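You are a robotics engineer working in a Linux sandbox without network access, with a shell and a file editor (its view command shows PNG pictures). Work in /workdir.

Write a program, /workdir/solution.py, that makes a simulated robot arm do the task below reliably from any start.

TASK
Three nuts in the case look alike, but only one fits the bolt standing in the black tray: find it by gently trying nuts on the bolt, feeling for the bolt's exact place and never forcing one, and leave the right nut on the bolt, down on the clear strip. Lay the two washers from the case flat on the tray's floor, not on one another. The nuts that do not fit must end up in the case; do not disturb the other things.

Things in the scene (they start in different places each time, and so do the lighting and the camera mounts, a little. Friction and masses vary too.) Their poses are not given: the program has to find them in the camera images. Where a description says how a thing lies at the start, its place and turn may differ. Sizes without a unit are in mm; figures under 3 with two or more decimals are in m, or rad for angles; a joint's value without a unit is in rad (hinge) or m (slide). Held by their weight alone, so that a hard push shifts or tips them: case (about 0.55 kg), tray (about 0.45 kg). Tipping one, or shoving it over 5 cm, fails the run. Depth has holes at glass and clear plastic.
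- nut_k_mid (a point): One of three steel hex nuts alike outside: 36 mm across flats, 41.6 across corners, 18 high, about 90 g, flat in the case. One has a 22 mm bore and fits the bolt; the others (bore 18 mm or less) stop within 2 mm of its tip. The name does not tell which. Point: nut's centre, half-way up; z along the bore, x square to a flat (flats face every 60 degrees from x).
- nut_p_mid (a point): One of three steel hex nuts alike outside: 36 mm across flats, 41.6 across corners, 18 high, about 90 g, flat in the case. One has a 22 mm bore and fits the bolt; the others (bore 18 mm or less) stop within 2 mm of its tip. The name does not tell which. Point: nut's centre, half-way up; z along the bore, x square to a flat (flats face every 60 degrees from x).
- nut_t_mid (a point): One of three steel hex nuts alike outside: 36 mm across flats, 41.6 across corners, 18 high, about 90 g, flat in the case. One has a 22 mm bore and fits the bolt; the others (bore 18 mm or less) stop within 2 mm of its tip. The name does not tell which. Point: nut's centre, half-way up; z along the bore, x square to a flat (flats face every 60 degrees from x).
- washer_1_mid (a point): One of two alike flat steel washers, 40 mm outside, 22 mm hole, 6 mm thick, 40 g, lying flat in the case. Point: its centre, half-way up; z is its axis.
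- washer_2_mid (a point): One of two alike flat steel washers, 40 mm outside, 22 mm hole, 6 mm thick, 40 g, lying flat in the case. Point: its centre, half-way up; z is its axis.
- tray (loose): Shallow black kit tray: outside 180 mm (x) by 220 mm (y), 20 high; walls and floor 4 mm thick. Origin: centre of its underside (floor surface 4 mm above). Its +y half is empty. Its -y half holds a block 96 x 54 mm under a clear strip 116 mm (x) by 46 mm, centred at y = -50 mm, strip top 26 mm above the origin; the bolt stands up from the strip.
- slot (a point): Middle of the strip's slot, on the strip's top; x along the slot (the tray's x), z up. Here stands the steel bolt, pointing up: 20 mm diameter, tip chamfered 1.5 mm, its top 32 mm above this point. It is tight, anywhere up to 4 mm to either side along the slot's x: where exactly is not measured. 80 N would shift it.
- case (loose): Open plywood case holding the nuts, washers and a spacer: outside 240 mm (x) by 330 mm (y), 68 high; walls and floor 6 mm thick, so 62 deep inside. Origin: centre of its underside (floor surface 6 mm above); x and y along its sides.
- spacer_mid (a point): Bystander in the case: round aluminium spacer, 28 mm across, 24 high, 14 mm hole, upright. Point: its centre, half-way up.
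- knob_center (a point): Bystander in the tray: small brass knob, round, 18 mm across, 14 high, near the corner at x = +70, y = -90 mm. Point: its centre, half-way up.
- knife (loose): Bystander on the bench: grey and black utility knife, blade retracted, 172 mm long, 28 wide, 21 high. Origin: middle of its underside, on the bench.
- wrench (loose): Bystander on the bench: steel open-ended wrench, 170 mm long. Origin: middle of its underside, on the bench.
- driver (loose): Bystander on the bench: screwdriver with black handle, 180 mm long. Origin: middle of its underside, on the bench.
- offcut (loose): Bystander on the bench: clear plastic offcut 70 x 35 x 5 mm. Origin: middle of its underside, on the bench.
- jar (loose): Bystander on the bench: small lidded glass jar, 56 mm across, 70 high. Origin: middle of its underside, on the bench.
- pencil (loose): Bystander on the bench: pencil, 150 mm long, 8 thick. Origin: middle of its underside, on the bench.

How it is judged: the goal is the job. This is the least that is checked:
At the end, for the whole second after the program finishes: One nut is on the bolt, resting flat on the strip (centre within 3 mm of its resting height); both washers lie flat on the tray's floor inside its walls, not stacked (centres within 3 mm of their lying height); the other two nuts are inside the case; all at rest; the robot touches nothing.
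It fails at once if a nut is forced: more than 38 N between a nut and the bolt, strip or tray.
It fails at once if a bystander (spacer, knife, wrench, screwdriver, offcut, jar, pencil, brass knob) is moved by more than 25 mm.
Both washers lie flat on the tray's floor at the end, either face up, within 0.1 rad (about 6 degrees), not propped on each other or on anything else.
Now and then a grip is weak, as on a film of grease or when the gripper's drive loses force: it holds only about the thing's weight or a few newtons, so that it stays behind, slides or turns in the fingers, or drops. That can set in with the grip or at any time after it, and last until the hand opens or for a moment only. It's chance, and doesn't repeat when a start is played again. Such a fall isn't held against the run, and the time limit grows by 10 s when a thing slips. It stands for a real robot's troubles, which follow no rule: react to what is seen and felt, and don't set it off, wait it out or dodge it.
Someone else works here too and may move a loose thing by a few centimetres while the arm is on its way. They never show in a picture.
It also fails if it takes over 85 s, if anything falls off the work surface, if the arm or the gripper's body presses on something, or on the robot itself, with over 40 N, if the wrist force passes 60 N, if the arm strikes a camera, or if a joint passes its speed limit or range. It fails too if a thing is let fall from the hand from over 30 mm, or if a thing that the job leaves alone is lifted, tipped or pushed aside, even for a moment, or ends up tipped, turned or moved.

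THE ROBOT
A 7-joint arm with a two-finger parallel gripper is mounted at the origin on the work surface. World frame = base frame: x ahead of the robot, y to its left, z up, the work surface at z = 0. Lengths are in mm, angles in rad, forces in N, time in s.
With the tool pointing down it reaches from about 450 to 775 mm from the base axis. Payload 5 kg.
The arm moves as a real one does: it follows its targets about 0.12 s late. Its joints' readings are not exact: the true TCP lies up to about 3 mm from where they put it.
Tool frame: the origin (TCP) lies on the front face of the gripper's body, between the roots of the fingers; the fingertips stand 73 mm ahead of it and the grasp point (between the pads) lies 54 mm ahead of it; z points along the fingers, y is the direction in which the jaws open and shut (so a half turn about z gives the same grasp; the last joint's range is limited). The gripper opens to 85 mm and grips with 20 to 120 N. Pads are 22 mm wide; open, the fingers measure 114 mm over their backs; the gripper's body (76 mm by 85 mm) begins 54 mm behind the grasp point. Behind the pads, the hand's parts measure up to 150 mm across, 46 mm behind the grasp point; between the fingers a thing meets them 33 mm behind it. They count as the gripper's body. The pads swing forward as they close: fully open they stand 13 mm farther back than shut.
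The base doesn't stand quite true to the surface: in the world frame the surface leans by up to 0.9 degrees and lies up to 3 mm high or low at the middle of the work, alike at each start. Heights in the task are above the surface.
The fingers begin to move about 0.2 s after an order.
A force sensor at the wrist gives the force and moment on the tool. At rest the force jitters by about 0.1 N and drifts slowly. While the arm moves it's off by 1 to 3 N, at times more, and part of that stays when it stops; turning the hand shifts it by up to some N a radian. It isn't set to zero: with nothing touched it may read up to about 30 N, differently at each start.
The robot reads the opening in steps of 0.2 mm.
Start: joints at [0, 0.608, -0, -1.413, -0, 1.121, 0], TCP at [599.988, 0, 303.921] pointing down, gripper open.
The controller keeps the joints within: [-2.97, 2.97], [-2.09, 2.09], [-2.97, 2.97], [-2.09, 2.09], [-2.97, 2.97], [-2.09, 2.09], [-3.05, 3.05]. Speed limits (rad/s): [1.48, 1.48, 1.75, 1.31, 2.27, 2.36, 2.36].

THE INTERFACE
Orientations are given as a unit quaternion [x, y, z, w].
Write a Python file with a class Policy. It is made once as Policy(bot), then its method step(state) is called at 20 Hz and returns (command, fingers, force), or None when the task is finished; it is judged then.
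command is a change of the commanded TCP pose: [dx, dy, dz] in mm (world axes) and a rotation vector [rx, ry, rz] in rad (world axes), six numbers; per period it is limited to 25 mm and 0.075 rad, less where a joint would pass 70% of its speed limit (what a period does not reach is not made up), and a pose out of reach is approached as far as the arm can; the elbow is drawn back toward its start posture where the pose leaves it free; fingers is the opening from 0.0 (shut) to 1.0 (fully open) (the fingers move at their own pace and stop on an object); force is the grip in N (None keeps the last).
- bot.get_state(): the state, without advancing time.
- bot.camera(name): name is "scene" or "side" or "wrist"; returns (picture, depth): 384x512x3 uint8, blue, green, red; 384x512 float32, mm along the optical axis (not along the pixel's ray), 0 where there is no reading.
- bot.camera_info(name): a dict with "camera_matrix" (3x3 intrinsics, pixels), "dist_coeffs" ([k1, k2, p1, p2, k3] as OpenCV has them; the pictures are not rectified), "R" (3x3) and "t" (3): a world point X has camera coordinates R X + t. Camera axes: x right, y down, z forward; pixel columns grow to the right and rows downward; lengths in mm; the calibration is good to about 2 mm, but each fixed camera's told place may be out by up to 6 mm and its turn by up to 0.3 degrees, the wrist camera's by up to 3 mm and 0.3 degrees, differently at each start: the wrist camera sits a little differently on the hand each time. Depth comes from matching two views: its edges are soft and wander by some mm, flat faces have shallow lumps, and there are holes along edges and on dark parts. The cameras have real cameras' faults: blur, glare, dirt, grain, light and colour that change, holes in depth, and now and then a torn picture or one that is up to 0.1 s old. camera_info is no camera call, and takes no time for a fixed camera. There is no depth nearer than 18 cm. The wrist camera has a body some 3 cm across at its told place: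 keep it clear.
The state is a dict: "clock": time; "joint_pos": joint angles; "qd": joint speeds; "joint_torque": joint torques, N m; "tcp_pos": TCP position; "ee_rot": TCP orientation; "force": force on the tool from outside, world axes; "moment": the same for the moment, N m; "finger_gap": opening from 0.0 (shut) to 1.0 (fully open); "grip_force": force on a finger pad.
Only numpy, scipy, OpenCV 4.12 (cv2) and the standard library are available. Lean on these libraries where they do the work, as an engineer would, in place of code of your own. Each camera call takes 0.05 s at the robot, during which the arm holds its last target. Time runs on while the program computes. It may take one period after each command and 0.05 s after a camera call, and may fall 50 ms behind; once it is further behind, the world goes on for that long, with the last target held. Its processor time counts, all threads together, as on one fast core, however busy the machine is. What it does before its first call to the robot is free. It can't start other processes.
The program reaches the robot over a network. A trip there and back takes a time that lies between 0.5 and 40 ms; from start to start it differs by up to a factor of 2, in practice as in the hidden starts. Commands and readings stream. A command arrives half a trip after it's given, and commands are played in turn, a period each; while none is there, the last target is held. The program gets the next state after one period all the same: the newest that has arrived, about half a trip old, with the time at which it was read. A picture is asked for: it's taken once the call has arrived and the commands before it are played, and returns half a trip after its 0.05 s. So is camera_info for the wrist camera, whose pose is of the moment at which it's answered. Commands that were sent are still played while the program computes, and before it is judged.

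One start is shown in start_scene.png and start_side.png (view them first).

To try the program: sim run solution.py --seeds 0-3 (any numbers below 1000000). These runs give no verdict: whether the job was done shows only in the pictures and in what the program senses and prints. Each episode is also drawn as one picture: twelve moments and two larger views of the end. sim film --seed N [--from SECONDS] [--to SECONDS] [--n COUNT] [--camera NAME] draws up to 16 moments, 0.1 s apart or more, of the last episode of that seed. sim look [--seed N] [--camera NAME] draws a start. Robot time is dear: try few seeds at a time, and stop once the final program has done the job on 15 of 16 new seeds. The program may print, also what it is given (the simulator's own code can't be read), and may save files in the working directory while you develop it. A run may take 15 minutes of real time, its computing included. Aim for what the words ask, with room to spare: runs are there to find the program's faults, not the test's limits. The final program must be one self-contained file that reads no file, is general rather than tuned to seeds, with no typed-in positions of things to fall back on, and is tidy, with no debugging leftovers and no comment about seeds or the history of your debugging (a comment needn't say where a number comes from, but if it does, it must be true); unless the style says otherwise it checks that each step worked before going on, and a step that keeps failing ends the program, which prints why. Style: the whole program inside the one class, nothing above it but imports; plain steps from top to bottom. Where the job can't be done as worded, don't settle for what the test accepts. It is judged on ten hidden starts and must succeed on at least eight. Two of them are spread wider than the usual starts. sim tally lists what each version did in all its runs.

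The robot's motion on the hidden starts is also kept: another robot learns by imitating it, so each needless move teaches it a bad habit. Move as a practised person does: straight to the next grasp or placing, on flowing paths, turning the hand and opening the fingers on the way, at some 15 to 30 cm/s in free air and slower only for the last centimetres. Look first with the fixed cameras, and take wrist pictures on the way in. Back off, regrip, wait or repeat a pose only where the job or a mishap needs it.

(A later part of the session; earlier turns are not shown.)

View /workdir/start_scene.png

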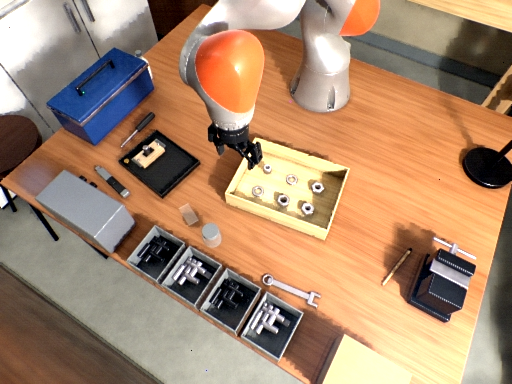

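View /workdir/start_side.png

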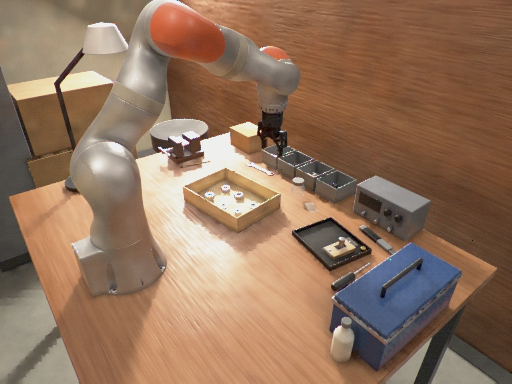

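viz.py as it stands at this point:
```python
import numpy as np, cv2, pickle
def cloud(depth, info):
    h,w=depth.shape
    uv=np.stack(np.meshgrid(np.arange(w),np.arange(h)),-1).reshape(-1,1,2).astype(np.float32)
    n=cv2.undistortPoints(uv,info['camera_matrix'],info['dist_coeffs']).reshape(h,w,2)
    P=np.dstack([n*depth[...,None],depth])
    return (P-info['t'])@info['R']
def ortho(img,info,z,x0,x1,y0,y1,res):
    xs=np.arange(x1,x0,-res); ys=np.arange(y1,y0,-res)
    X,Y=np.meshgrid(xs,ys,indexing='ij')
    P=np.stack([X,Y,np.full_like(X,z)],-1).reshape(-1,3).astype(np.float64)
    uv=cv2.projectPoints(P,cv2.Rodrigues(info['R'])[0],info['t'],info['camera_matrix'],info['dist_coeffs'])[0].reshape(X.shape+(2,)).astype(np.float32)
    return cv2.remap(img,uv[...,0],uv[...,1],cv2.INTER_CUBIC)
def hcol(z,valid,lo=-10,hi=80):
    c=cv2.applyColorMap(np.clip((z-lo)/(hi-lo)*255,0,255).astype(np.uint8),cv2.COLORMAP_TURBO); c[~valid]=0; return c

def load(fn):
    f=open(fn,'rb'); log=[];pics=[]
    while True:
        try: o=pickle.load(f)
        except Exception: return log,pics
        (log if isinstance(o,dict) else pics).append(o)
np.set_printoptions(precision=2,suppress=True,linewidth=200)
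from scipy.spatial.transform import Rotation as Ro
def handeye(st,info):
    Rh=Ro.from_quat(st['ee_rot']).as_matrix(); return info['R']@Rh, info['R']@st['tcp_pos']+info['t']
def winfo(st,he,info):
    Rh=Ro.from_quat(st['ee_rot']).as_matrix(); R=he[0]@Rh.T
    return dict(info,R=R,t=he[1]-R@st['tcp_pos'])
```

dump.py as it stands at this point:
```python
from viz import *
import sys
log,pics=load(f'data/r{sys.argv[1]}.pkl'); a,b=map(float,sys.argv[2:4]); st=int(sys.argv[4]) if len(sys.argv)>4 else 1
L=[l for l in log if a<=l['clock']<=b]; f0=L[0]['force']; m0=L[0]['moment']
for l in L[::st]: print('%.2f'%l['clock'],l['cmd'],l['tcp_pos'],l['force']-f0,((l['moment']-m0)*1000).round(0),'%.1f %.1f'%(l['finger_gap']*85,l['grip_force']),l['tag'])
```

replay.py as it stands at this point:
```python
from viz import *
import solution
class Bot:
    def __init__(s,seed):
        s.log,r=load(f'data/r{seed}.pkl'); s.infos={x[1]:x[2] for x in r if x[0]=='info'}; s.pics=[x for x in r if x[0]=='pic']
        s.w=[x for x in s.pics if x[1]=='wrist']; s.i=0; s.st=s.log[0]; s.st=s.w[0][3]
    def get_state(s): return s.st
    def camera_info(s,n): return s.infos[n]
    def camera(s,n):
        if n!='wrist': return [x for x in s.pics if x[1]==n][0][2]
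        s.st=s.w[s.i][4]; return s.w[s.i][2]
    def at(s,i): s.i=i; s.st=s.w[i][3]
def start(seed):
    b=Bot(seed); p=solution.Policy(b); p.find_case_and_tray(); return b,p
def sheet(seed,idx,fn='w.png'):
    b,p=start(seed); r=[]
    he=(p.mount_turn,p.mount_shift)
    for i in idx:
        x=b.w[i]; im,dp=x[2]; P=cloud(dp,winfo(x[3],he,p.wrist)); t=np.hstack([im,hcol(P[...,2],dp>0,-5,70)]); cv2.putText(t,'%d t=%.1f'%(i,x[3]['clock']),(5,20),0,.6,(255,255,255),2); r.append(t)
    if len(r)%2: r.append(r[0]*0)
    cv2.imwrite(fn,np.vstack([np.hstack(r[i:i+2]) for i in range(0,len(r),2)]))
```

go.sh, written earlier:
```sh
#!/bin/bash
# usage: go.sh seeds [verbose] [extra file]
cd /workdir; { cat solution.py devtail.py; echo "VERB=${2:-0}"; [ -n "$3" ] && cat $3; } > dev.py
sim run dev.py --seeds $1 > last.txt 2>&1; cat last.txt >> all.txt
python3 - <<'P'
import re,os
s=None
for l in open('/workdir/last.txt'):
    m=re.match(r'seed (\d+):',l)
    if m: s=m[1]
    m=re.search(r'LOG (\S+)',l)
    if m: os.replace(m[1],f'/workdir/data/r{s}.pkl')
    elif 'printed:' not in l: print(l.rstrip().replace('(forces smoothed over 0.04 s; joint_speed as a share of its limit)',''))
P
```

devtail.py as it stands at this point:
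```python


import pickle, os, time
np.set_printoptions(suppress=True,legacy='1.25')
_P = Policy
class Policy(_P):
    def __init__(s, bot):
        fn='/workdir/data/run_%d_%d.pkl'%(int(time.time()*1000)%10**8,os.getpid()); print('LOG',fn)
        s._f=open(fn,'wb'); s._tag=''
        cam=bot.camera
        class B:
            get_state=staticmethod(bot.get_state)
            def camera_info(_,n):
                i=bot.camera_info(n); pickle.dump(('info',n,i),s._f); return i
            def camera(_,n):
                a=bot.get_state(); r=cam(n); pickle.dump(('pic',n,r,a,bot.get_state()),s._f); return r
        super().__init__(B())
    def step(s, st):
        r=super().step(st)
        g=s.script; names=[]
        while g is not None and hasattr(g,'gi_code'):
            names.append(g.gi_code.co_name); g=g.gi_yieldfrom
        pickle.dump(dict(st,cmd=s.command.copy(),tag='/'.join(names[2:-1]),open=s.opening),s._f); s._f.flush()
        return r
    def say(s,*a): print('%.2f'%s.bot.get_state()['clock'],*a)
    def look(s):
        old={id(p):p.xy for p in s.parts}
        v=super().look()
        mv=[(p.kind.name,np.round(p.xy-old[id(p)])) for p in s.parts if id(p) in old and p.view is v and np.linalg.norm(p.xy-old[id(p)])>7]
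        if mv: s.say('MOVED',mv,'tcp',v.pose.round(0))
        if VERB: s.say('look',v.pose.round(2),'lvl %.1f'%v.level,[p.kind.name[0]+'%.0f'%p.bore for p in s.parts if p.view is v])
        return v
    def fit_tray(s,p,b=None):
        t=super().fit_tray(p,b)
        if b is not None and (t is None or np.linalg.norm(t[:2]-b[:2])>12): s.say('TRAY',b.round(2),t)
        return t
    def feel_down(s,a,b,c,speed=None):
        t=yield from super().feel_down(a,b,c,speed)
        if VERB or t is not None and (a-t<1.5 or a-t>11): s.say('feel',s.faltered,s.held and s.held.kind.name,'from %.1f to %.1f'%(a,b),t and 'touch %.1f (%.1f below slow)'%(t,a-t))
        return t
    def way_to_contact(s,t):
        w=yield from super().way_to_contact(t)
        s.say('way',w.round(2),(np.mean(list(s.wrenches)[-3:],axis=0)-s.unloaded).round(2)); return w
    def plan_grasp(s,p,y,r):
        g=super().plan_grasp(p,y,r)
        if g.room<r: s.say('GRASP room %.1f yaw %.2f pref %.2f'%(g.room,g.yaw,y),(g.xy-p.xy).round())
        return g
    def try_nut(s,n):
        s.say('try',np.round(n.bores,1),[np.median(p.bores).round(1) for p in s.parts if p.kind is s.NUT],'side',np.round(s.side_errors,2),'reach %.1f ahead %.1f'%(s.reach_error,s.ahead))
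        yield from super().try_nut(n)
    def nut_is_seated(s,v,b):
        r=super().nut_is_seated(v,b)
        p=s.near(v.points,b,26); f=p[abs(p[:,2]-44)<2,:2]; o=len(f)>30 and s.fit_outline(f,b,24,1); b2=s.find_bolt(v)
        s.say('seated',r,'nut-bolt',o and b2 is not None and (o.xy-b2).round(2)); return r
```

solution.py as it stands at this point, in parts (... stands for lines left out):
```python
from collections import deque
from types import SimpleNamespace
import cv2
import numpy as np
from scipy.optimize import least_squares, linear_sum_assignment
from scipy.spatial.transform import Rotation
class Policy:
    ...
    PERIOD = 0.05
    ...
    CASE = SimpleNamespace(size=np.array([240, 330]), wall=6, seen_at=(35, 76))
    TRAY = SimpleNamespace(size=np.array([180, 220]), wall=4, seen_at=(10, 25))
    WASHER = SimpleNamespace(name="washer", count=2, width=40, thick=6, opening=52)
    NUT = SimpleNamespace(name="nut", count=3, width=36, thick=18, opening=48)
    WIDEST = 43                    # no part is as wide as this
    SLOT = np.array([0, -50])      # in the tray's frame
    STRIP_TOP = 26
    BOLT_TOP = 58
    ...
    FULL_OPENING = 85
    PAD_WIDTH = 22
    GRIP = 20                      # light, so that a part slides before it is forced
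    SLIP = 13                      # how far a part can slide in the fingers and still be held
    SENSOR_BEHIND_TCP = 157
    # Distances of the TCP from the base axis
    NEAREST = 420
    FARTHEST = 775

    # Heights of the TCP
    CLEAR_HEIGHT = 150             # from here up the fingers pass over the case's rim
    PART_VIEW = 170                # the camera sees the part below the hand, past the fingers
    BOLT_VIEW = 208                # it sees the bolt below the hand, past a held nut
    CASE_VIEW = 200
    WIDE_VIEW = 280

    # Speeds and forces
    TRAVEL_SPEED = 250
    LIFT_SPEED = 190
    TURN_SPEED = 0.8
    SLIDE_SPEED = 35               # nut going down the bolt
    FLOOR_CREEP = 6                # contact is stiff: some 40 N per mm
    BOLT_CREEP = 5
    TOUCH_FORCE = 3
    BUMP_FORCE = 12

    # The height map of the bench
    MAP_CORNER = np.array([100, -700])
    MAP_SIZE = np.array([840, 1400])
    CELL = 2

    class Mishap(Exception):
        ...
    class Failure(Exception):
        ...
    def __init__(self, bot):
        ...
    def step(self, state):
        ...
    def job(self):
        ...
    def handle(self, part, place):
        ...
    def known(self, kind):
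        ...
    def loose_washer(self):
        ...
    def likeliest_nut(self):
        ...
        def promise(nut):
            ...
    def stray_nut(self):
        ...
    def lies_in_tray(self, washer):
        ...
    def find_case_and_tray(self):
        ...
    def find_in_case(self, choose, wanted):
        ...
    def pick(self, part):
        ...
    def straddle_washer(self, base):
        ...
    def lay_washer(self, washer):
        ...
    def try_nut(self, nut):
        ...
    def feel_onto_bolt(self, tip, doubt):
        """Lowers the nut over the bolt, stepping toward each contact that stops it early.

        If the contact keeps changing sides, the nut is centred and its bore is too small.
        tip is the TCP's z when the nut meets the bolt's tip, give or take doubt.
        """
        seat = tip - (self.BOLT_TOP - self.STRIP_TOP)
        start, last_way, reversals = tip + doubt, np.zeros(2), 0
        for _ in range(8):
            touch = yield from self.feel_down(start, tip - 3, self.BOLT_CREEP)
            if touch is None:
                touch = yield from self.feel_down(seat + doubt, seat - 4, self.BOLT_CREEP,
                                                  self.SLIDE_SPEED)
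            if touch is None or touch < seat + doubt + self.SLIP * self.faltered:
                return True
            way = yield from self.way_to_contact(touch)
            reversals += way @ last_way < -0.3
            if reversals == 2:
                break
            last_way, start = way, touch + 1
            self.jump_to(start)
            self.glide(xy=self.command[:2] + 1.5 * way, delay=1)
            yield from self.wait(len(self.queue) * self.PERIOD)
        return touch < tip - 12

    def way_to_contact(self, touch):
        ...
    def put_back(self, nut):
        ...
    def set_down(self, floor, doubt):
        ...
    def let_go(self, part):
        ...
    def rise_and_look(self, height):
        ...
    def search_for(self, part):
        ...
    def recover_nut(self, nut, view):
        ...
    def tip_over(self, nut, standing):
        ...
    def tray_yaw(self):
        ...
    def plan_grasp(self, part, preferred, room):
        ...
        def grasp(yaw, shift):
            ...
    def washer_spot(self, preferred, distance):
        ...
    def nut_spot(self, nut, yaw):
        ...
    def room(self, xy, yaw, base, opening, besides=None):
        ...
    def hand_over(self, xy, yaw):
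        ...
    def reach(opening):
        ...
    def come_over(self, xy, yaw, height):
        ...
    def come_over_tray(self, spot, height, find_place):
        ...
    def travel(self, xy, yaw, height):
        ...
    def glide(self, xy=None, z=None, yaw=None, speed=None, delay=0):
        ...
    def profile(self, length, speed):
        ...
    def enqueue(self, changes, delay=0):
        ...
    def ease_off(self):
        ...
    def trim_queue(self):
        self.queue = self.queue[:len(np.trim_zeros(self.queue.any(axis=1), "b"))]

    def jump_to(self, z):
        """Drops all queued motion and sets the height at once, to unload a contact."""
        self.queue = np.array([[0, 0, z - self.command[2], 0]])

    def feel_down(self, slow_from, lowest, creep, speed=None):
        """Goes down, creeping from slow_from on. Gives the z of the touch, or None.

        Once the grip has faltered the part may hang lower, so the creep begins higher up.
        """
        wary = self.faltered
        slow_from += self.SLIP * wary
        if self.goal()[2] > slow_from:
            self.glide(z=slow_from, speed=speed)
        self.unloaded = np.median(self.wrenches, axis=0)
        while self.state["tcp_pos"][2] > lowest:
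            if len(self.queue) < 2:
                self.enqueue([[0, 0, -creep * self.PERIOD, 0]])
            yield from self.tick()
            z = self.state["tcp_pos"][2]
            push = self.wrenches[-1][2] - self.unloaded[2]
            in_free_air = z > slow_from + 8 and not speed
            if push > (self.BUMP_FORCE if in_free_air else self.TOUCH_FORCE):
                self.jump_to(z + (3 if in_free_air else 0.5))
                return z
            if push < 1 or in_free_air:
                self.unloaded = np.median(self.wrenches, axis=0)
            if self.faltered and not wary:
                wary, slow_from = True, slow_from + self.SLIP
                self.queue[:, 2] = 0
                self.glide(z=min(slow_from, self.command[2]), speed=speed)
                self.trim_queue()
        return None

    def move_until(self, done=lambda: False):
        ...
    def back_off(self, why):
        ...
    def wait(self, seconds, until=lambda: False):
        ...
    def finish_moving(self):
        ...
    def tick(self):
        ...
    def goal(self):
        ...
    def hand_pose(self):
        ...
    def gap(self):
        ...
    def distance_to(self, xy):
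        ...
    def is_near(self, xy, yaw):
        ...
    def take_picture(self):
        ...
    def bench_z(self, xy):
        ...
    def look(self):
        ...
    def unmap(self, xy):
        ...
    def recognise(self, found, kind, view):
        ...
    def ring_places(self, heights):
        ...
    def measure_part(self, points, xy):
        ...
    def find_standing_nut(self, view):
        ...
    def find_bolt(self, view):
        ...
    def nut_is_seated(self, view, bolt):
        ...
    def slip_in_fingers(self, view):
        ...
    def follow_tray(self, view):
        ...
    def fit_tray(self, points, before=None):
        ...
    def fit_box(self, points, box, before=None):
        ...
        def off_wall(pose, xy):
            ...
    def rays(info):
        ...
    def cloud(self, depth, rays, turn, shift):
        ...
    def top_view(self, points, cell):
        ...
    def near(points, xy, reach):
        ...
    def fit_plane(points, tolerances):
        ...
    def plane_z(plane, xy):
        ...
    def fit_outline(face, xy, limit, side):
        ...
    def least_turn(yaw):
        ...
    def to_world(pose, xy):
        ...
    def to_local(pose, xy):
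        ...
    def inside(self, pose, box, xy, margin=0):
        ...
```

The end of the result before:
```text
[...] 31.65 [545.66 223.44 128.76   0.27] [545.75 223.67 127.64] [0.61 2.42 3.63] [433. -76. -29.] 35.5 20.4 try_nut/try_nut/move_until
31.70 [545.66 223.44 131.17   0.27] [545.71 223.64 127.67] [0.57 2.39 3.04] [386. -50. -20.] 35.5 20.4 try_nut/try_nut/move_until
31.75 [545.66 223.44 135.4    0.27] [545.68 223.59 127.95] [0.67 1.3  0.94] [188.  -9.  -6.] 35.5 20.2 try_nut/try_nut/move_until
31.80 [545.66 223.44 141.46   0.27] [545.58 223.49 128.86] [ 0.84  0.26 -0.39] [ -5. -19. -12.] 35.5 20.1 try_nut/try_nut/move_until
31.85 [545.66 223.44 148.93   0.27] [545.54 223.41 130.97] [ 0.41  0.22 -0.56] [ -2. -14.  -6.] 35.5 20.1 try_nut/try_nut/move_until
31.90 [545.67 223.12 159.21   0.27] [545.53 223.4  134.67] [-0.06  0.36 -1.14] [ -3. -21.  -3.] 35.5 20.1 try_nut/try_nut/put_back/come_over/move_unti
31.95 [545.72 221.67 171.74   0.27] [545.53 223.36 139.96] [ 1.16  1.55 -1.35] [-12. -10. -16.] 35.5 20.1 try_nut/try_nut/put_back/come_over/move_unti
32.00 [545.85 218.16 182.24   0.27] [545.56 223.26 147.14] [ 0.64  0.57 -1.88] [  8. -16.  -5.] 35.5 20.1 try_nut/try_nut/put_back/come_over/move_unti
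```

```bash
cd /workdir; python3 - <<'E'
from viz import *
import glob,re
m=[]
for f in sorted(glob.glob('data/r[0-9]*.pkl')):
    log,_=load(f); F=np.array([l['force'][2] for l in log]); z=np.array([l['cmd'][2] for l in log]); best=None
    if any('way_to' in l['tag'] for l in log): continue
    for i in range(12,len(log)):
        if 'bolt' in log[i]['tag'] and 'feel_down' in log[i]['tag'] and z[i]>125 and np.ptp(z[i-9:i])<2.6:
            best=max(best or -9,F[i]-np.median(F[i-9:i]))
    if best is not None: m.append((round(float(best),2),f))
print(len(m),sorted(m)[-8:],np.median([x[0] for x in m]))
E
python3 - <<'E'
s=open('/workdir/solution.py').read()
def rep(a,b,n=1):
    global s
    assert s.count(a)==n,(s.count(a),a); s=s.replace(a,b)
rep("    TOUCH_FORCE = 3\n","    TOUCH_FORCE = 3\n    LIGHT_TOUCH = 1.3              # less than it takes to push a nut up in a weak grip\n")
rep("SLIDE_SPEED = 35 ","SLIDE_SPEED = 28 ")
rep('''        start, last_way, reversals = tip + doubt, np.zeros(2), 0
        for _ in range(8):
            touch = yield from self.feel_down(start, tip - 3, self.BOLT_CREEP)
''','''        start, past, last_way, reversals = tip + doubt, tip - 3, np.zeros(2), 0
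        for _ in range(8):
            touch = yield from self.feel_down(start, past, self.BOLT_CREEP, lightly=True)
''')
rep("            last_way, start = way, touch + 1\n","            start, past, last_way = touch + 1, min(past, touch - 2), way\n")
rep("def feel_down(self, slow_from, lowest, creep, speed=None):","def feel_down(self, slow_from, lowest, creep, speed=None, lightly=False):")
rep('''            if push > (self.BUMP_FORCE if in_free_air else self.TOUCH_FORCE):
''','''            creeping = np.ptp(self.sent, axis=0)[2] < 1.1 * len(self.sent) * creep * self.PERIOD
            limit = self.LIGHT_TOUCH if lightly and creeping else self.TOUCH_FORCE
            if push > (self.BUMP_FORCE if in_free_air else limit):
''')
rep("if push < 1 or in_free_air:","if push < limit / 2 or in_free_air:")
open('/workdir/solution.py','w').write(s)
E
sed -i "s/def feel_down(s,a,b,c,speed=None):/def feel_down(s,a,b,c,speed=None,**k):/; s/super().feel_down(a,b,c,speed)/super().feel_down(a,b,c,speed,**k)/" devtail.py
./go.sh 62 0 inj_wrong.py | grep -v drawn; ./go.sh 63-65 0 inj_off.py | grep -v drawn
```

```text
46 [(0.89, 'data/r52.pkl'), (0.91, 'data/r48.pkl'), (0.92, 'data/r3.pkl'), (0.97, 'data/r44.pkl'), (1.01, 'data/r60.pkl'), (1.02, 'data/r54.pkl'), (1.26, 'data/r34.pkl'), (1.85, 'data/r45.pkl')] 0.56
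seed 62: ran (69.35 s, 0.24 s of it while the program computed)
  peaks : {'wrist_N': 17.35, 'joint_speed': 0.38}
    23.64 try [17.6 16.8 16.9] [16.9, 18.3, 21.8] side [0.7 0.8] reach -1.7 ahead -0.1
    27.96 way [-0.92  0.39] [ 0.4  -0.19  2.33 -0.01 -0.01  0.01]
    28.46 feel False nut from 135.5 to 130.6 touch 134.6 (1.0 below slow)
    28.76 way [-0.47  0.88] [-0.22 -0.24  1.61 -0.03  0.07 -0.01]
    29.31 feel False nut from 135.6 to 130.6 touch 134.4 (1.2 below slow)
    29.61 way [ 0.81 -0.59] [-0.29 -0.06  1.65 -0.02  0.05  0.01]
    30.21 feel False nut from 135.4 to 130.6 touch 134.0 (1.4 below slow)
    30.51 way [0.17 0.99] [-0.2   0.07  1.65  0.02  0.05 -0.01]
    30.5 s: this nut does not go on the bolt
    37.85 try [19.6 18.5 18.2 18.1 18.  18.  18.6] [16.9, 18.2, 21.5] side [0.7 0.8] reach -1.7 ahead -0.1
    42.31 way [ 0.96 -0.26] [-1.47 -0.12  3.42 -0.05  0.27 -0.01]
    42.71 feel False nut from 134.0 to 131.0 touch 133.6 (0.4 below slow)
    43.01 way [-0.22 -0.98] [-1.01  0.53  4.94  0.07  0.25 -0.01]
    43.51 feel False nut from 134.6 to 131.0 touch 133.7 (0.9 below slow)
    43.81 way [-0.14  0.99] [-1.23 -0.25  5.88  0.04  0.3   0.01]
    44.36 feel False nut from 134.7 to 131.0 touch 133.5 (1.2 below slow)
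    44.66 way [-0.92  0.39] [-0.62 -0.34  4.02 -0.05  0.22  0.01]
    45.61 way [0.16 0.99] [ 0.12 -1.66  3.62 -0.3  -0.04 -0.01]
    45.96 feel False nut from 133.9 to 130.9 touch 133.7 (0.2 below slow)
    46.26 way [-0.23 -0.97] [-0.64  0.06  4.32 -0.06  0.16 -0.  ]
    46.3 s: this nut does not go on the bolt
    54.37 try [22.  21.5 21.2 22.2] [16.9, 18.3, 21.8] side [0.7 0.8] reach -1.7 ahead -0.1
    59.33 feel True nut from 137.4 to 131.4 touch 139.2 (-1.8 below slow)
    59.62 way [-0.85  0.53] [ 0.16 -0.13  1.15 -0.01  0.   -0.  ]
    67.54 seated True nut-bolt [-0.87  0.4 ]
    Done: the nut is down on the strip and both washers lie in the tray.
1 run
seed 63: ran (38.0 s, 0.14 s of it while the program computed)
  peaks : {'wrist_N': 18.14, 'joint_speed': 0.47}
    26.56 try [22.9 22.5 22.  22.1] [17.1, 22.3, 18.6] side [1.69 1.72] reach -0.6 ahead -0.0
    29.93 INJECT [ 3.6 -1.5]
    31.32 way [-0.92  0.4 ] [-0.6  -0.59  5.13 -0.09  0.25  0.02]
    31.93 feel False nut from 135.7 to 130.9 touch 134.3 (1.4 below slow)
    32.23 way [-0.86  0.51] [-1.37  0.82  1.61  0.18  0.36  0.  ]
    36.19 seated True nut-bolt [ 1.15 -0.11]
    Done: the nut is down on the strip and both washers lie in the tray.
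seed 64: ran (40.84 s, 0.14 s of it while the program computed)
  peaks : {'wrist_N': 14.03, 'joint_speed': 0.33}
    3.9 s: the washer slipped from the fingers
    26.36 try [22.9 22.1 22.3 22.  22.3 22.3] [22.3] side [1.21 1.34] reach 1.5 ahead -0.0
    29.07 INJECT [-5.6  0.6]
    39.03 seated True nut-bolt [-0.51  0.13]
    Done: the nut is down on the strip and both washers lie in the tray.
seed 65: ran (38.45 s, 0.11 s of it while the program computed)
  peaks : {'wrist_N': 19.61, 'joint_speed': 0.46}
    25.46 try [21.4 22.  22.4] [16.8, 18.4, 22.0] side [1.5 1.5] reach -1.8 ahead -0.0
    28.57 INJECT [ 3.8 -4. ]
    30.07 way [-0.23  0.97] [-1.28 -1.06  8.34 -0.09  0.33  0.02]
    30.57 feel False nut from 135.4 to 131.1 touch 134.5 (0.9 below slow)
    30.88 way [-0.59  0.8 ] [-0.72 -0.56  5.63 -0.07  0.21  0.02]
    31.43 feel False nut from 135.5 to 131.1 touch 134.3 (1.2 below slow)
    31.73 way [-0.99  0.15] [-0.46 -0.25  3.78 -0.05  0.17  0.01]
    32.73 way [-0.61  0.8 ] [-1.17  1.53  1.99  0.28  0.28 -0.01]
    36.64 seated True nut-bolt [ 0.91 -0.34]
    Done: the nut is down on the strip and both washers lie in the tray.
3 run
```

```bash
cd /workdir; python3 dump.py 64 28.6 39 4 | cut -c1-170 | sed 's/try_nut\/try_nut\///'; python3 - <<'E'
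from replay import *
b,p=start(64); n=len(b.w); sheet(64,list(range(n-4,n)))
E
```

View /workdir/w.png

```text
28.61 [555.63 129.01 242.01   0.09] [549.56  89.26 244.95] [0. 0. 0.] [0. 0. 0.] 35.5 15.0 come_over_tray/come_over/move_until
28.81 [558.75 148.81 224.02   0.1 ] [556.48 133.31 239.34] [0.74 1.76 0.68] [116. -31. -17.] 35.5 15.0 come_over_tray/come_over/move_until
29.01 [557.61 149.18 202.34   0.1 ] [558.67 148.45 220.71] [0.37 1.35 0.5 ] [ 33.  -1. -12.] 35.5 15.0 feel_onto_bolt/feel_down/feel_down
29.27 [549.24 149.52 161.4    0.1 ] [554.96 149.31 196.  ] [-0.45 -1.75  1.91] [ -8.  -3. -16.] 35.5 15.0 feel_onto_bolt/feel_down/feel_down
29.48 [549.24 149.52 149.12   0.1 ] [549.37 149.51 158.46] [ 0.62 -0.31 -2.23] [-5. -8. -6.] 35.5 15.0 feel_onto_bolt/feel_down/feel_down
29.68 [549.24 149.52 148.12   0.1 ] [549.12 149.49 149.1 ] [ 0.39 -0.46 -0.05] [-12. -33. -21.] 35.5 15.0 feel_onto_bolt/feel_down/feel_down
29.88 [549.24 149.52 147.12   0.1 ] [549.2  149.5  147.92] [ 0.36 -0.47 -0.09] [-3. -8. -4.] 35.5 15.0 feel_onto_bolt/feel_down/feel_down
30.07 [549.24 149.52 146.12   0.1 ] [549.21 149.5  146.94] [ 0.41 -0.62  0.23] [-15.  -7. -19.] 35.5 15.0 feel_onto_bolt/feel_down/feel_down
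30.27 [549.24 149.52 145.12   0.1 ] [549.19 149.49 145.91] [ 0.55 -0.57  0.11] [ 1. -0. -6.] 35.5 15.0 feel_onto_bolt/feel_down/feel_down
30.48 [549.24 149.52 144.12   0.1 ] [549.21 149.49 144.94] [ 0.33 -0.41  0.24] [-19.   9. -11.] 35.5 15.0 feel_onto_bolt/feel_down/feel_down
30.68 [549.24 149.52 143.12   0.1 ] [549.21 149.53 143.95] [ 0.52 -0.4   0.42] [-12.   9. -13.] 35.5 15.0 feel_onto_bolt/feel_down/feel_down
30.88 [549.24 149.52 142.12   0.1 ] [549.22 149.52 142.94] [ 0.3  -0.25  0.16] [  5. -11. -21.] 35.5 15.0 feel_onto_bolt/feel_down/feel_down
31.07 [549.24 149.52 141.12   0.1 ] [549.23 149.49 141.95] [ 0.33 -0.28  0.04] [  6. -15. -32.] 35.5 15.0 feel_onto_bolt/feel_down/feel_down
31.27 [549.24 149.52 140.12   0.1 ] [549.2  149.47 140.93] [ 0.28 -0.17  0.17] [ -0.   1. -29.] 35.5 15.0 feel_onto_bolt/feel_down/feel_down
31.48 [549.24 149.52 139.12   0.1 ] [549.2  149.49 139.93] [ 0.52 -0.26  0.35] [ -3. -11.  -5.] 35.5 15.0 feel_onto_bolt/feel_down/feel_down
31.68 [549.24 149.52 138.12   0.1 ] [549.21 149.49 138.95] [ 0.43 -0.35  0.15] [ -7. -15. -11.] 35.5 15.0 feel_onto_bolt/feel_down/feel_down
31.88 [549.24 149.52 137.12   0.1 ] [549.18 149.48 137.9 ] [ 0.65 -0.11 -0.06] [ 17. -12.  -2.] 35.5 15.0 feel_onto_bolt/feel_down/feel_down
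32.08 [549.24 149.52 136.12   0.1 ] [549.21 149.48 136.92] [ 0.5  -0.02  0.32] [ -6.   5. -22.] 35.5 15.0 feel_onto_bolt/feel_down/feel_down
32.27 [549.24 149.52 135.12   0.1 ] [549.21 149.49 135.94] [ 0.38 -0.31  0.28] [-1.  7. -8.] 35.5 15.0 feel_onto_bolt/feel_down/feel_down
32.48 [549.24 149.52 134.12   0.1 ] [549.19 149.5  134.91] [ 0.14 -0.42  0.19] [-11.   4.  -9.] 35.5 15.0 feel_onto_bolt/feel_down/feel_down
32.67 [549.24 149.52 133.12   0.1 ] [549.22 149.52 133.95] [ 0.38 -0.17  1.02] [ -0.  21. -35.] 35.5 15.0 feel_onto_bolt/feel_down/feel_down
32.88 [549.24 149.52 132.12   0.1 ] [549.22 149.5  132.97] [ 0.14 -0.39  1.28] [-19.  23.   5.] 35.5 14.9 feel_onto_bolt/feel_down/feel_down
33.08 [549.24 149.52 131.12   0.1 ] [549.22 149.49 131.94] [ 0.52 -0.51  0.62] [-48. -10. -20.] 35.5 14.7 feel_onto_bolt/feel_down/feel_down
33.27 [549.24 149.52 130.12   0.1 ] [549.21 149.48 130.93] [ 0.57 -0.2   0.45] [-66. -54. -13.] 35.5 14.3 feel_onto_bolt/feel_down/feel_down
33.48 [549.24 149.52 127.15   0.1 ] [549.23 149.48 129.91] [ 1.   -0.74  0.16] [-121.  -84.  -16.] 35.5 14.0 feel_onto_bolt/feel_down/feel_down
33.67 [549.24 149.52 121.7    0.1 ] [549.32 149.42 126.28] [ 1.69 -1.37  1.37] [-341. -167.  -25.] 35.5 14.1 feel_onto_bolt/feel_down/feel_down
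33.88 [549.24 149.52 117.37   0.1 ] [549.29 149.46 120.9 ] [ 1.45 -1.52  0.73] [-207. -136.  -12.] 35.5 14.2 feel_onto_bolt/feel_down/feel_down
34.08 [549.24 149.52 116.37   0.1 ] [549.24 149.46 117.34] [ 1.31 -0.91  0.53] [-134. -119.  -16.] 35.5 14.8 feel_onto_bolt/feel_down/feel_down
34.27 [549.24 149.52 115.37   0.1 ] [549.25 149.48 116.21] [ 0.85 -0.62  0.05] [-89. -92. -11.] 35.5 15.0 feel_onto_bolt/feel_down/feel_down
34.48 [549.24 149.52 114.37   0.1 ] [549.25 149.5  115.22] [ 0.54 -0.62 -0.01] [-65. -69.  -7.] 35.5 15.0 feel_onto_bolt/feel_down/feel_down
34.67 [549.24 149.52 113.37   0.1 ] [549.23 149.45 114.19] [ 0.69 -0.7   0.17] [-76. -46. -18.] 35.5 15.0 feel_onto_bolt/feel_down/feel_down
34.88 [549.24 149.52 112.37   0.1 ] [549.25 149.49 113.21] [ 0.52 -0.42  0.35] [-76. -57.  -9.] 35.5 15.0 feel_onto_bolt/feel_down/feel_down
35.08 [549.24 149.52 111.37   0.1 ] [549.21 149.49 112.19] [ 0.45 -0.48  0.16] [-68. -47. -15.] 35.5 15.0 feel_onto_bolt/feel_down/feel_down
35.27 [549.24 149.52 110.37   0.1 ] [549.22 149.47 111.19] [ 0.34 -0.37  0.36] [-41. -57. -12.] 35.5 15.0 feel_onto_bolt/feel_down/feel_down
35.48 [549.24 149.52 109.37   0.1 ] [549.23 149.51 110.21] [ 0.25 -0.52  0.31] [-47. -43. -20.] 35.5 15.0 feel_onto_bolt/feel_down/feel_down
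35.67 [549.24 149.52 108.37   0.1 ] [549.24 149.48 109.21] [ 0.46 -0.59  0.2 ] [-59. -45.  -6.] 35.5 15.0 feel_onto_bolt/feel_down/feel_down
35.88 [549.24 149.52 107.37   0.1 ] [549.22 149.46 108.2 ] [ 0.57 -0.39  0.26] [-56. -22.  -0.] 35.5 15.0 feel_onto_bolt/feel_down/feel_down
36.08 [549.24 149.52 106.37   0.1 ] [549.24 149.44 107.2 ] [ 0.64 -0.62 -0.18] [-60. -24.  -9.] 35.5 15.0 feel_onto_bolt/feel_down/feel_down
36.27 [549.24 149.52 105.37   0.1 ] [549.21 149.49 106.2 ] [ 0.38 -0.05  1.22] [-17. -35.  -5.] 35.3 15.0 feel_onto_bolt/feel_down/feel_down
36.48 [549.24 149.52 104.37   0.1 ] [549.27 149.55 105.28] [ 0.36 -0.44  2.8 ] [-17.   4. -15.] 35.3 15.8 feel_onto_bolt/feel_down/feel_down
36.67 [549.24 149.52 103.37   0.1 ] [549.26 149.56 104.26] [ 0.11 -0.36  2.82] [-30.   6. -18.] 35.3 16.4 feel_onto_bolt/feel_down/feel_down
36.88 [549.24 149.52 102.37   0.1 ] [549.25 149.49 103.26] [ 0.32 -0.09  2.96] [-20. -12. -25.] 35.3 17.1 feel_onto_bolt/feel_down/feel_down
37.08 [549.24 149.52 101.37   0.1 ] [549.28 149.51 102.28] [0.56 0.05 2.71] [-26.  25. -11.] 35.5 15.0 feel_onto_bolt/feel_down/feel_down
37.27 [549.24 149.52 100.37   0.1 ] [549.27 149.53 101.27] [ 0.26 -0.06  2.8 ] [-26.  -0. -14.] 35.5 15.0 feel_onto_bolt/feel_down/feel_down
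37.48 [549.24 149.52  99.37   0.1 ] [549.28 149.51 100.27] [0.68 0.01 2.56] [-38. -15. -19.] 35.5 15.0 feel_onto_bolt/feel_down/feel_down
37.67 [549.24 149.52  98.37   0.1 ] [549.27 149.52  99.27] [0.55 0.07 2.94] [-21. -10.  -7.] 35.5 15.0 feel_onto_bolt/feel_down/feel_down
37.88 [549.24 149.52  98.8    0.1 ] [549.29 149.52  98.3 ] [-0.28 -0.67  9.89] [-247.  156.   -7.] 35.6 16.7 let_go/wait
38.08 [549.24 149.52  98.8    0.1 ] [549.24 149.52  98.66] [ 0.61 -0.23  0.73] [ -7. -31. -17.] 35.6 8.2 let_go/wait
38.27 [549.24 149.52 102.69   0.1 ] [549.22 149.5   98.87] [ 0.78 -0.17  1.2 ] [ 10.  -2. -15.] 47.9 0.0 rise_and_look/move_until
38.48 [549.24 149.52 130.59   0.1 ] [549.08 149.5  106.5 ] [-0.2   0.23 -0.22] [-15. -15. -20.] 47.9 0.0 rise_and_look/move_until
38.67 [549.24 149.52 166.93   0.1 ] [549.25 149.53 136.38] [ 0.44  0.01 -0.59] [  2.  -8. -20.] 47.9 0.0 rise_and_look/move_until
38.88 [549.24 149.52 203.26   0.1 ] [549.33 149.56 172.54] [0.33 0.16 0.89] [ -9.   5. -24.] 47.9 0.0 rise_and_look/move_until
```

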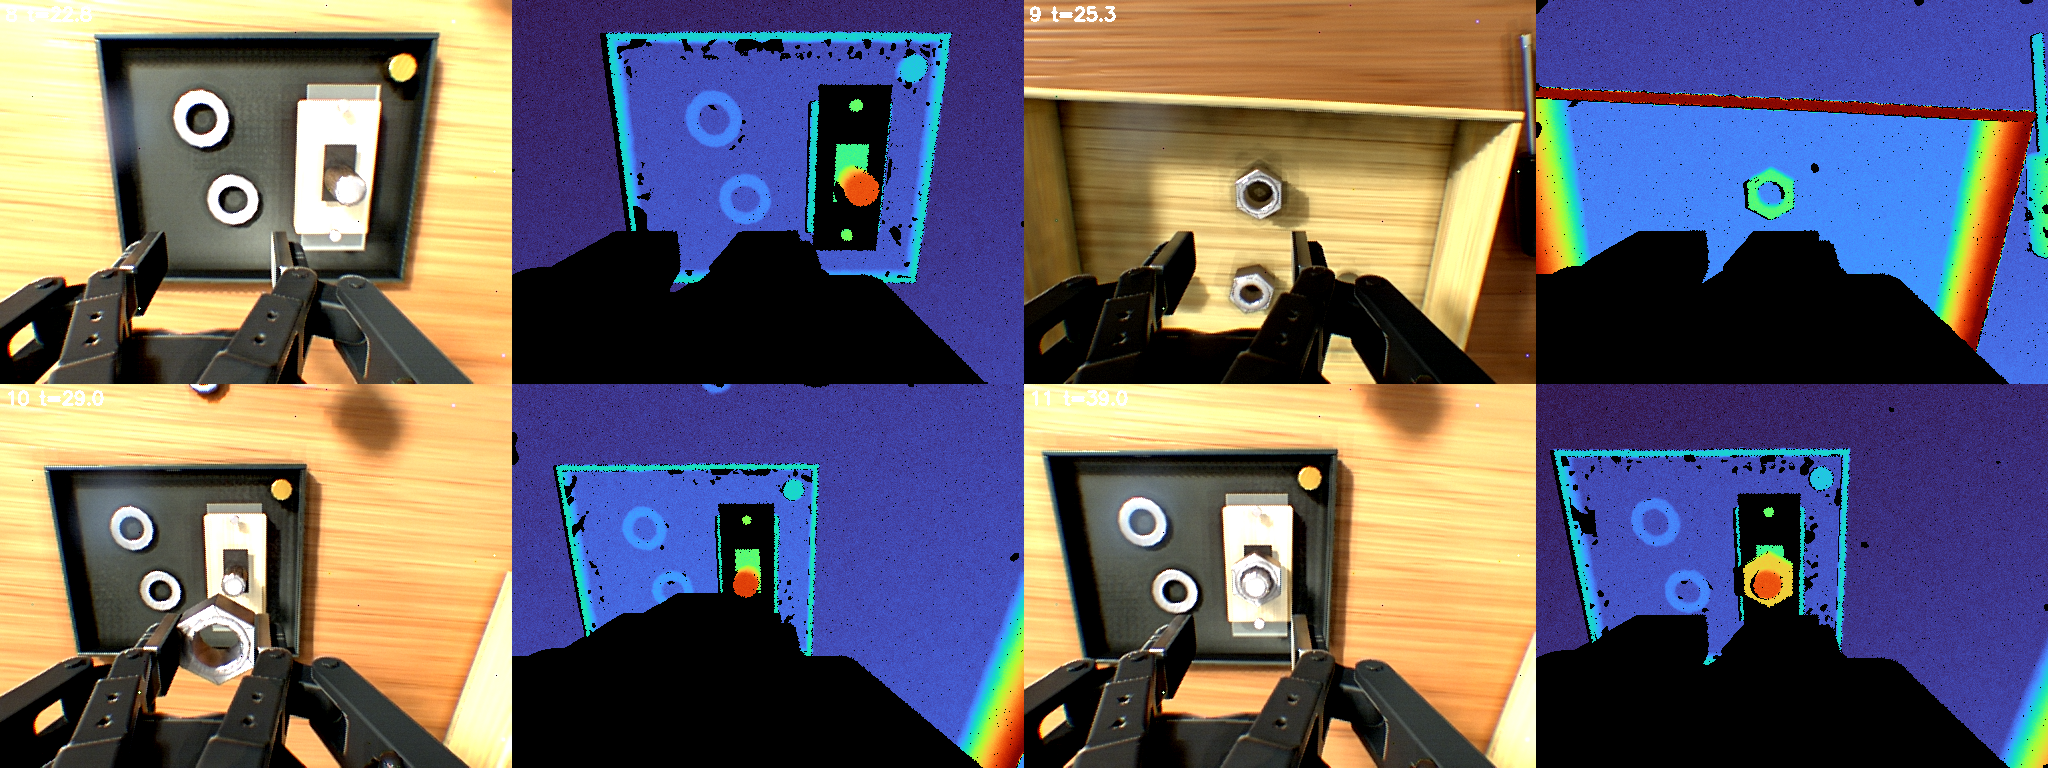

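```bash
cd /workdir; sed -i 's/BOLT_VIEW = 208 /BOLT_VIEW = 216 /' solution.py; sim run solution.py --seeds 1000-1015 > final.txt; sed 's/(forces smoothed[^)]*)//' final.txt | grep -v -e printed -e drawn
cat > mont.py <<'E'
import cv2,re,numpy as np,sys
r=[]
for s,f in re.findall(r'seed (\d+) drawn, picture: (\S+)',open(sys.argv[1]).read()):
    im=cv2.imread(f); a=np.hstack([cv2.resize(im[675:1125,:600],(340,255)),cv2.resize(im[820:1050,700:1100],(440,255))]); cv2.putText(a,s,(5,40),0,.7,(0,255,0),2); r.append(a)
for k in range(0,len(r),8): cv2.imwrite(f'm{k//8}.png',np.vstack([np.hstack(r[i:i+2]) for i in range(k,k+8,2)]))
E
python3 mont.py final.txt
```

View /workdir/m0.png

View /workdir/m1.png

```text
seed 1000: ran (36.41 s, 0.06 s of it while the program computed)
  peaks : {'wrist_N': 17.77, 'joint_speed': 0.4}
    Done: the nut is down on the strip and both washers lie in the tray.
seed 1001: ran (29.42 s, 0.17 s of it while the program computed)
  peaks : {'wrist_N': 17.92, 'joint_speed': 0.55}
    Done: the nut is down on the strip and both washers lie in the tray.
seed 1002: ran (35.73 s, 0.08 s of it while the program computed)
  peaks : {'wrist_N': 15.52, 'joint_speed': 0.34}
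    Done: the nut is down on the strip and both washers lie in the tray.
seed 1003: ran (34.83 s, 0.07 s of it while the program computed)
  peaks : {'wrist_N': 20.94, 'joint_speed': 0.38}
    Done: the nut is down on the strip and both washers lie in the tray.
seed 1004: ran (31.57 s, 0.07 s of it while the program computed)
  peaks : {'wrist_N': 17.39, 'joint_speed': 0.48}
    Done: the nut is down on the strip and both washers lie in the tray.
seed 1005: ran (29.29 s, 0.05 s of it while the program computed)
  peaks : {'wrist_N': 21.71, 'joint_speed': 0.47}
    Done: the nut is down on the strip and both washers lie in the tray.
seed 1006: ran (28.07 s, 0.09 s of it while the program computed)
  peaks : {'wrist_N': 22.21, 'joint_speed': 0.42}
    Done: the nut is down on the strip and both washers lie in the tray.
seed 1007: ran (33.13 s, 0.1 s of it while the program computed)
  peaks : {'wrist_N': 15.01, 'joint_speed': 0.43}
    Done: the nut is down on the strip and both washers lie in the tray.
seed 1008: ran (30.54 s, 0.06 s of it while the program computed)
  peaks : {'wrist_N': 19.18, 'joint_speed': 0.41}
    Done: the nut is down on the strip and both washers lie in the tray.
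seed 1009: ran (34.54 s, 0.07 s of it while the program computed)
  peaks : {'wrist_N': 14.67, 'joint_speed': 0.39}
    Done: the nut is down on the strip and both washers lie in the tray.
seed 1010: ran (28.25 s, 0.06 s of it while the program computed)
  peaks : {'wrist_N': 21.29, 'joint_speed': 0.39}
    Done: the nut is down on the strip and both washers lie in the tray.
seed 1011: ran (41.62 s, 0.07 s of it while the program computed)
  peaks : {'wrist_N': 15.05, 'joint_speed': 0.38}
    Done: the nut is down on the strip and both washers lie in the tray.
seed 1012: ran (30.22 s, 0.07 s of it while the program computed)
  peaks : {'wrist_N': 19.94, 'joint_speed': 0.35}
    Done: the nut is down on the strip and both washers lie in the tray.
seed 1013: ran (31.75 s, 0.07 s of it while the program computed)
  peaks : {'wrist_N': 20.52, 'joint_speed': 0.47}
    Done: the nut is down on the strip and both washers lie in the tray.
seed 1014: ran (34.35 s, 0.09 s of it while the program computed)
  peaks : {'wrist_N': 24.25, 'joint_speed': 0.38}
    Done: the nut is down on the strip and both washers lie in the tray.
seed 1015: ran (33.05 s, 0.07 s of it while the program computed)
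  peaks : {'wrist_N': 26.94, 'joint_speed': 0.4}
    Done: the nut is down on the strip and both washers lie in the tray.
16 run
```

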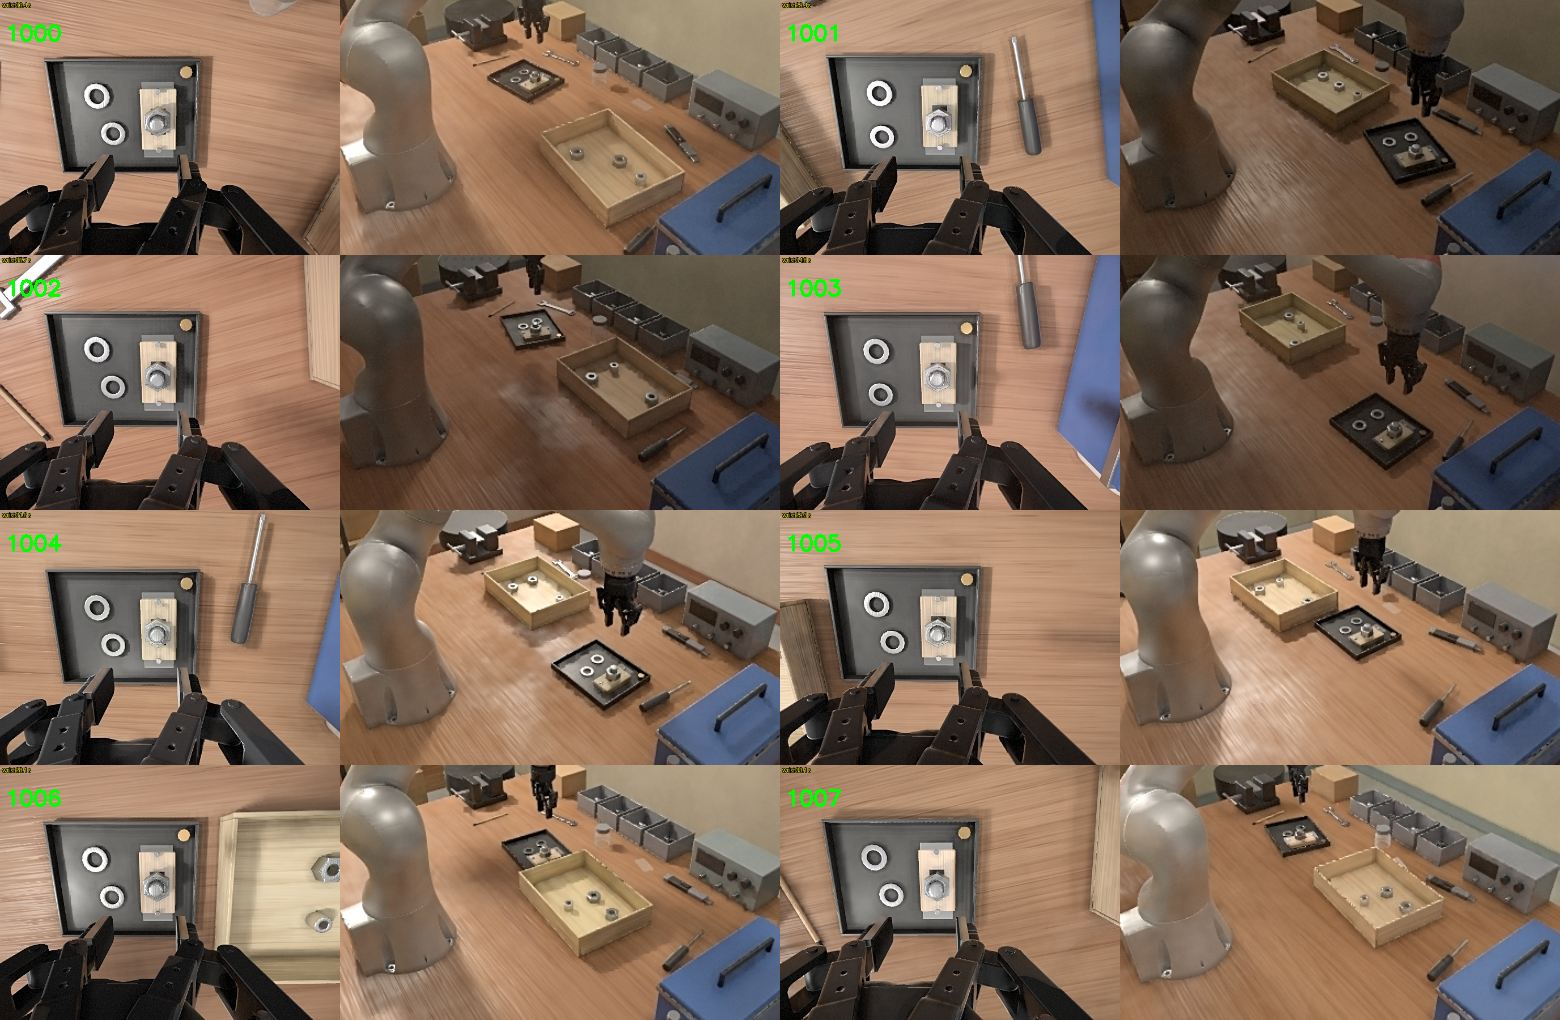

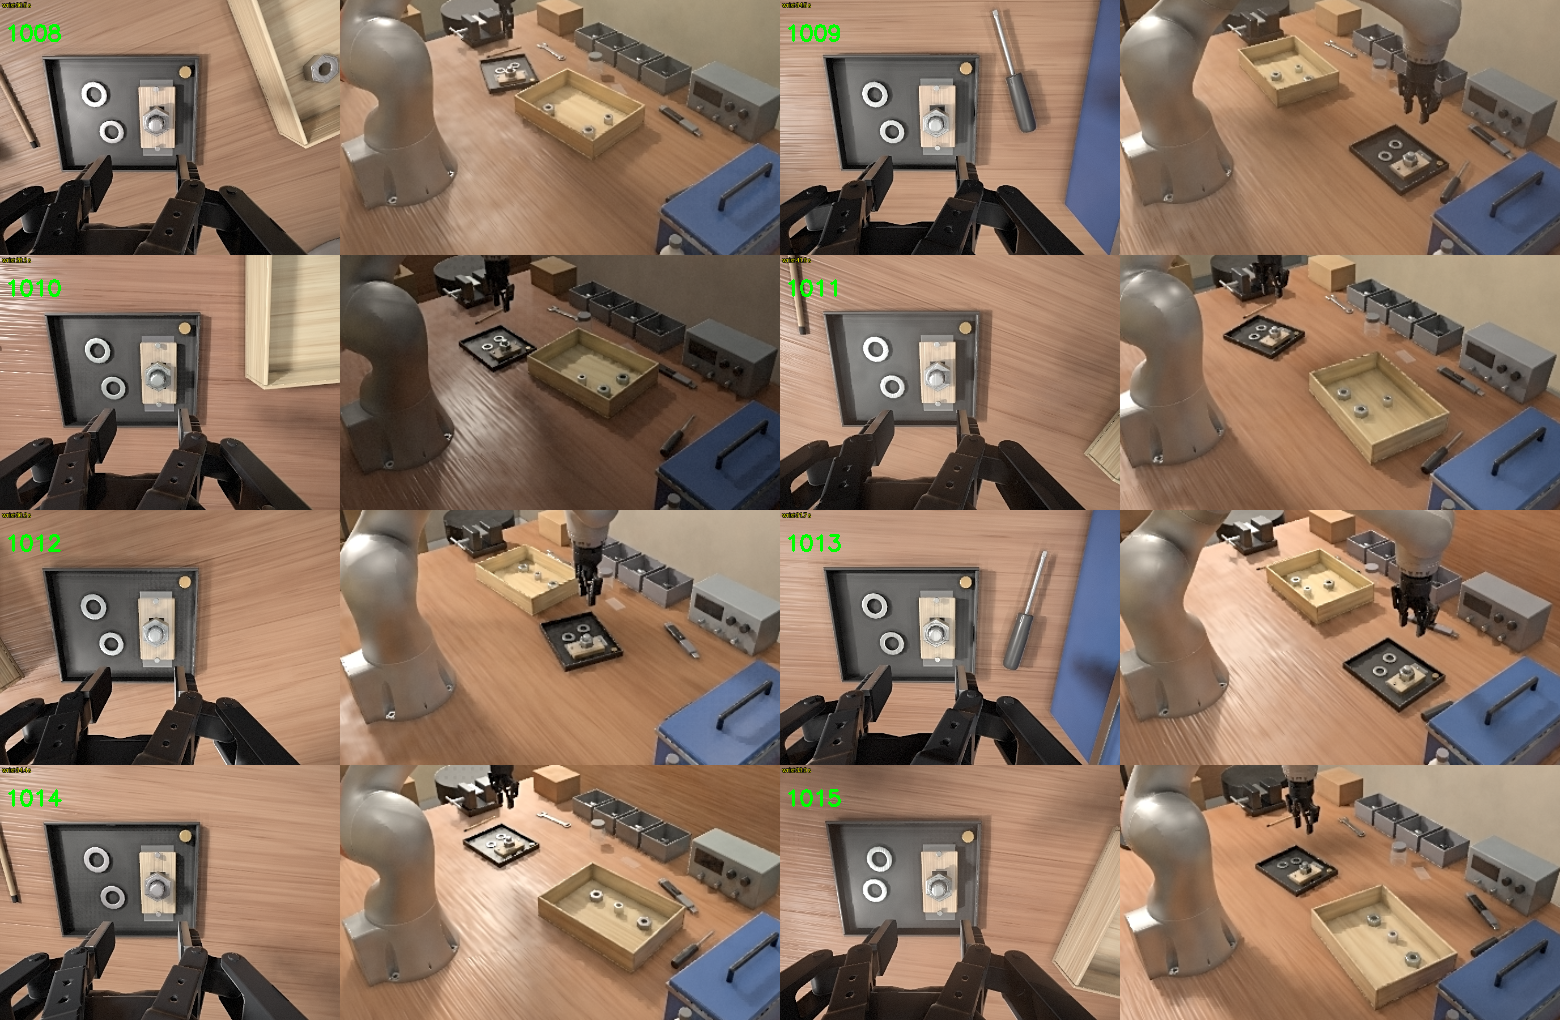

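```bash
cd /workdir && sim tally 2>&1 | tail -70
```

```bash
cd /workdir && python3 -m py_compile solution.py && wc -l solution.py && grep -nE '^[^ ]' solution.py && grep -niE 'seed|debug|open\(|np\.save|imwrite|TODO' solution.py; ls -l --time-style=full-iso solution.py
```

```text
versions 1-8: 39 runs
version 9, dev.py: 16 runs, on seeds 20-35; peak wrist force 26 N, highest fall 1 mm, largest shift of a thing to be left alone 0 mm
version 10, dev.py: 3 runs, on seeds 40-42; peak wrist force 22 N, highest fall 0 mm, largest shift of a thing to be left alone 0 mm
version 11, dev.py: 2 runs, on seeds 43-44; peak wrist force 18 N, highest fall 47 mm, largest shift of a thing to be left alone 0 mm
version 12, dev.py: 10 runs, on seeds 45-54; peak wrist force 26 N, highest fall 141 mm, largest shift of a thing to be left alone 1 mm
version 13, dev.py: 8 runs, on seeds 52-59; peak wrist force 73 N, highest fall 141 mm, largest shift of a thing to be left alone 5 mm
version 14, dev.py: 5 runs, on seeds 52-54,58-59; peak wrist force 22 N, highest fall 142 mm, largest shift of a thing to be left alone 1 mm
version 15, dev.py: 1 runs, on seeds 60; peak wrist force 22 N, highest fall 8 mm, largest shift of a thing to be left alone 0 mm
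version 16, dev.py: 1 runs, on seeds 61; peak wrist force 13 N, highest fall 0 mm, largest shift of a thing to be left alone 0 mm
version 17, dev.py: 1 runs, on seeds 62; peak wrist force 32 N, highest fall 0 mm, largest shift of a thing to be left alone 0 mm
version 18, dev.py: 1 runs, on seeds 62; peak wrist force 17 N, highest fall 0 mm, largest shift of a thing to be left alone 0 mm
version 19, dev.py: 3 runs, on seeds 63-65; peak wrist force 20 N, highest fall 0 mm, largest shift of a thing to be left alone 1 mm
version 20, solution.py as it stands: 16 runs, on seeds 1000-1015; peak wrist force 27 N, highest fall 0 mm, largest shift of a thing to be left alone 0 mm
```

```text
968 solution.py
1:from collections import deque
2:from types import SimpleNamespace
4:import cv2
5:import numpy as np
6:from scipy.optimize import least_squares, linear_sum_assignment
7:from scipy.spatial.transform import Rotation
10:class Policy:
-rw-r--r-- 1 agent agent 48252 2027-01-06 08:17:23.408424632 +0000 solution.py
```

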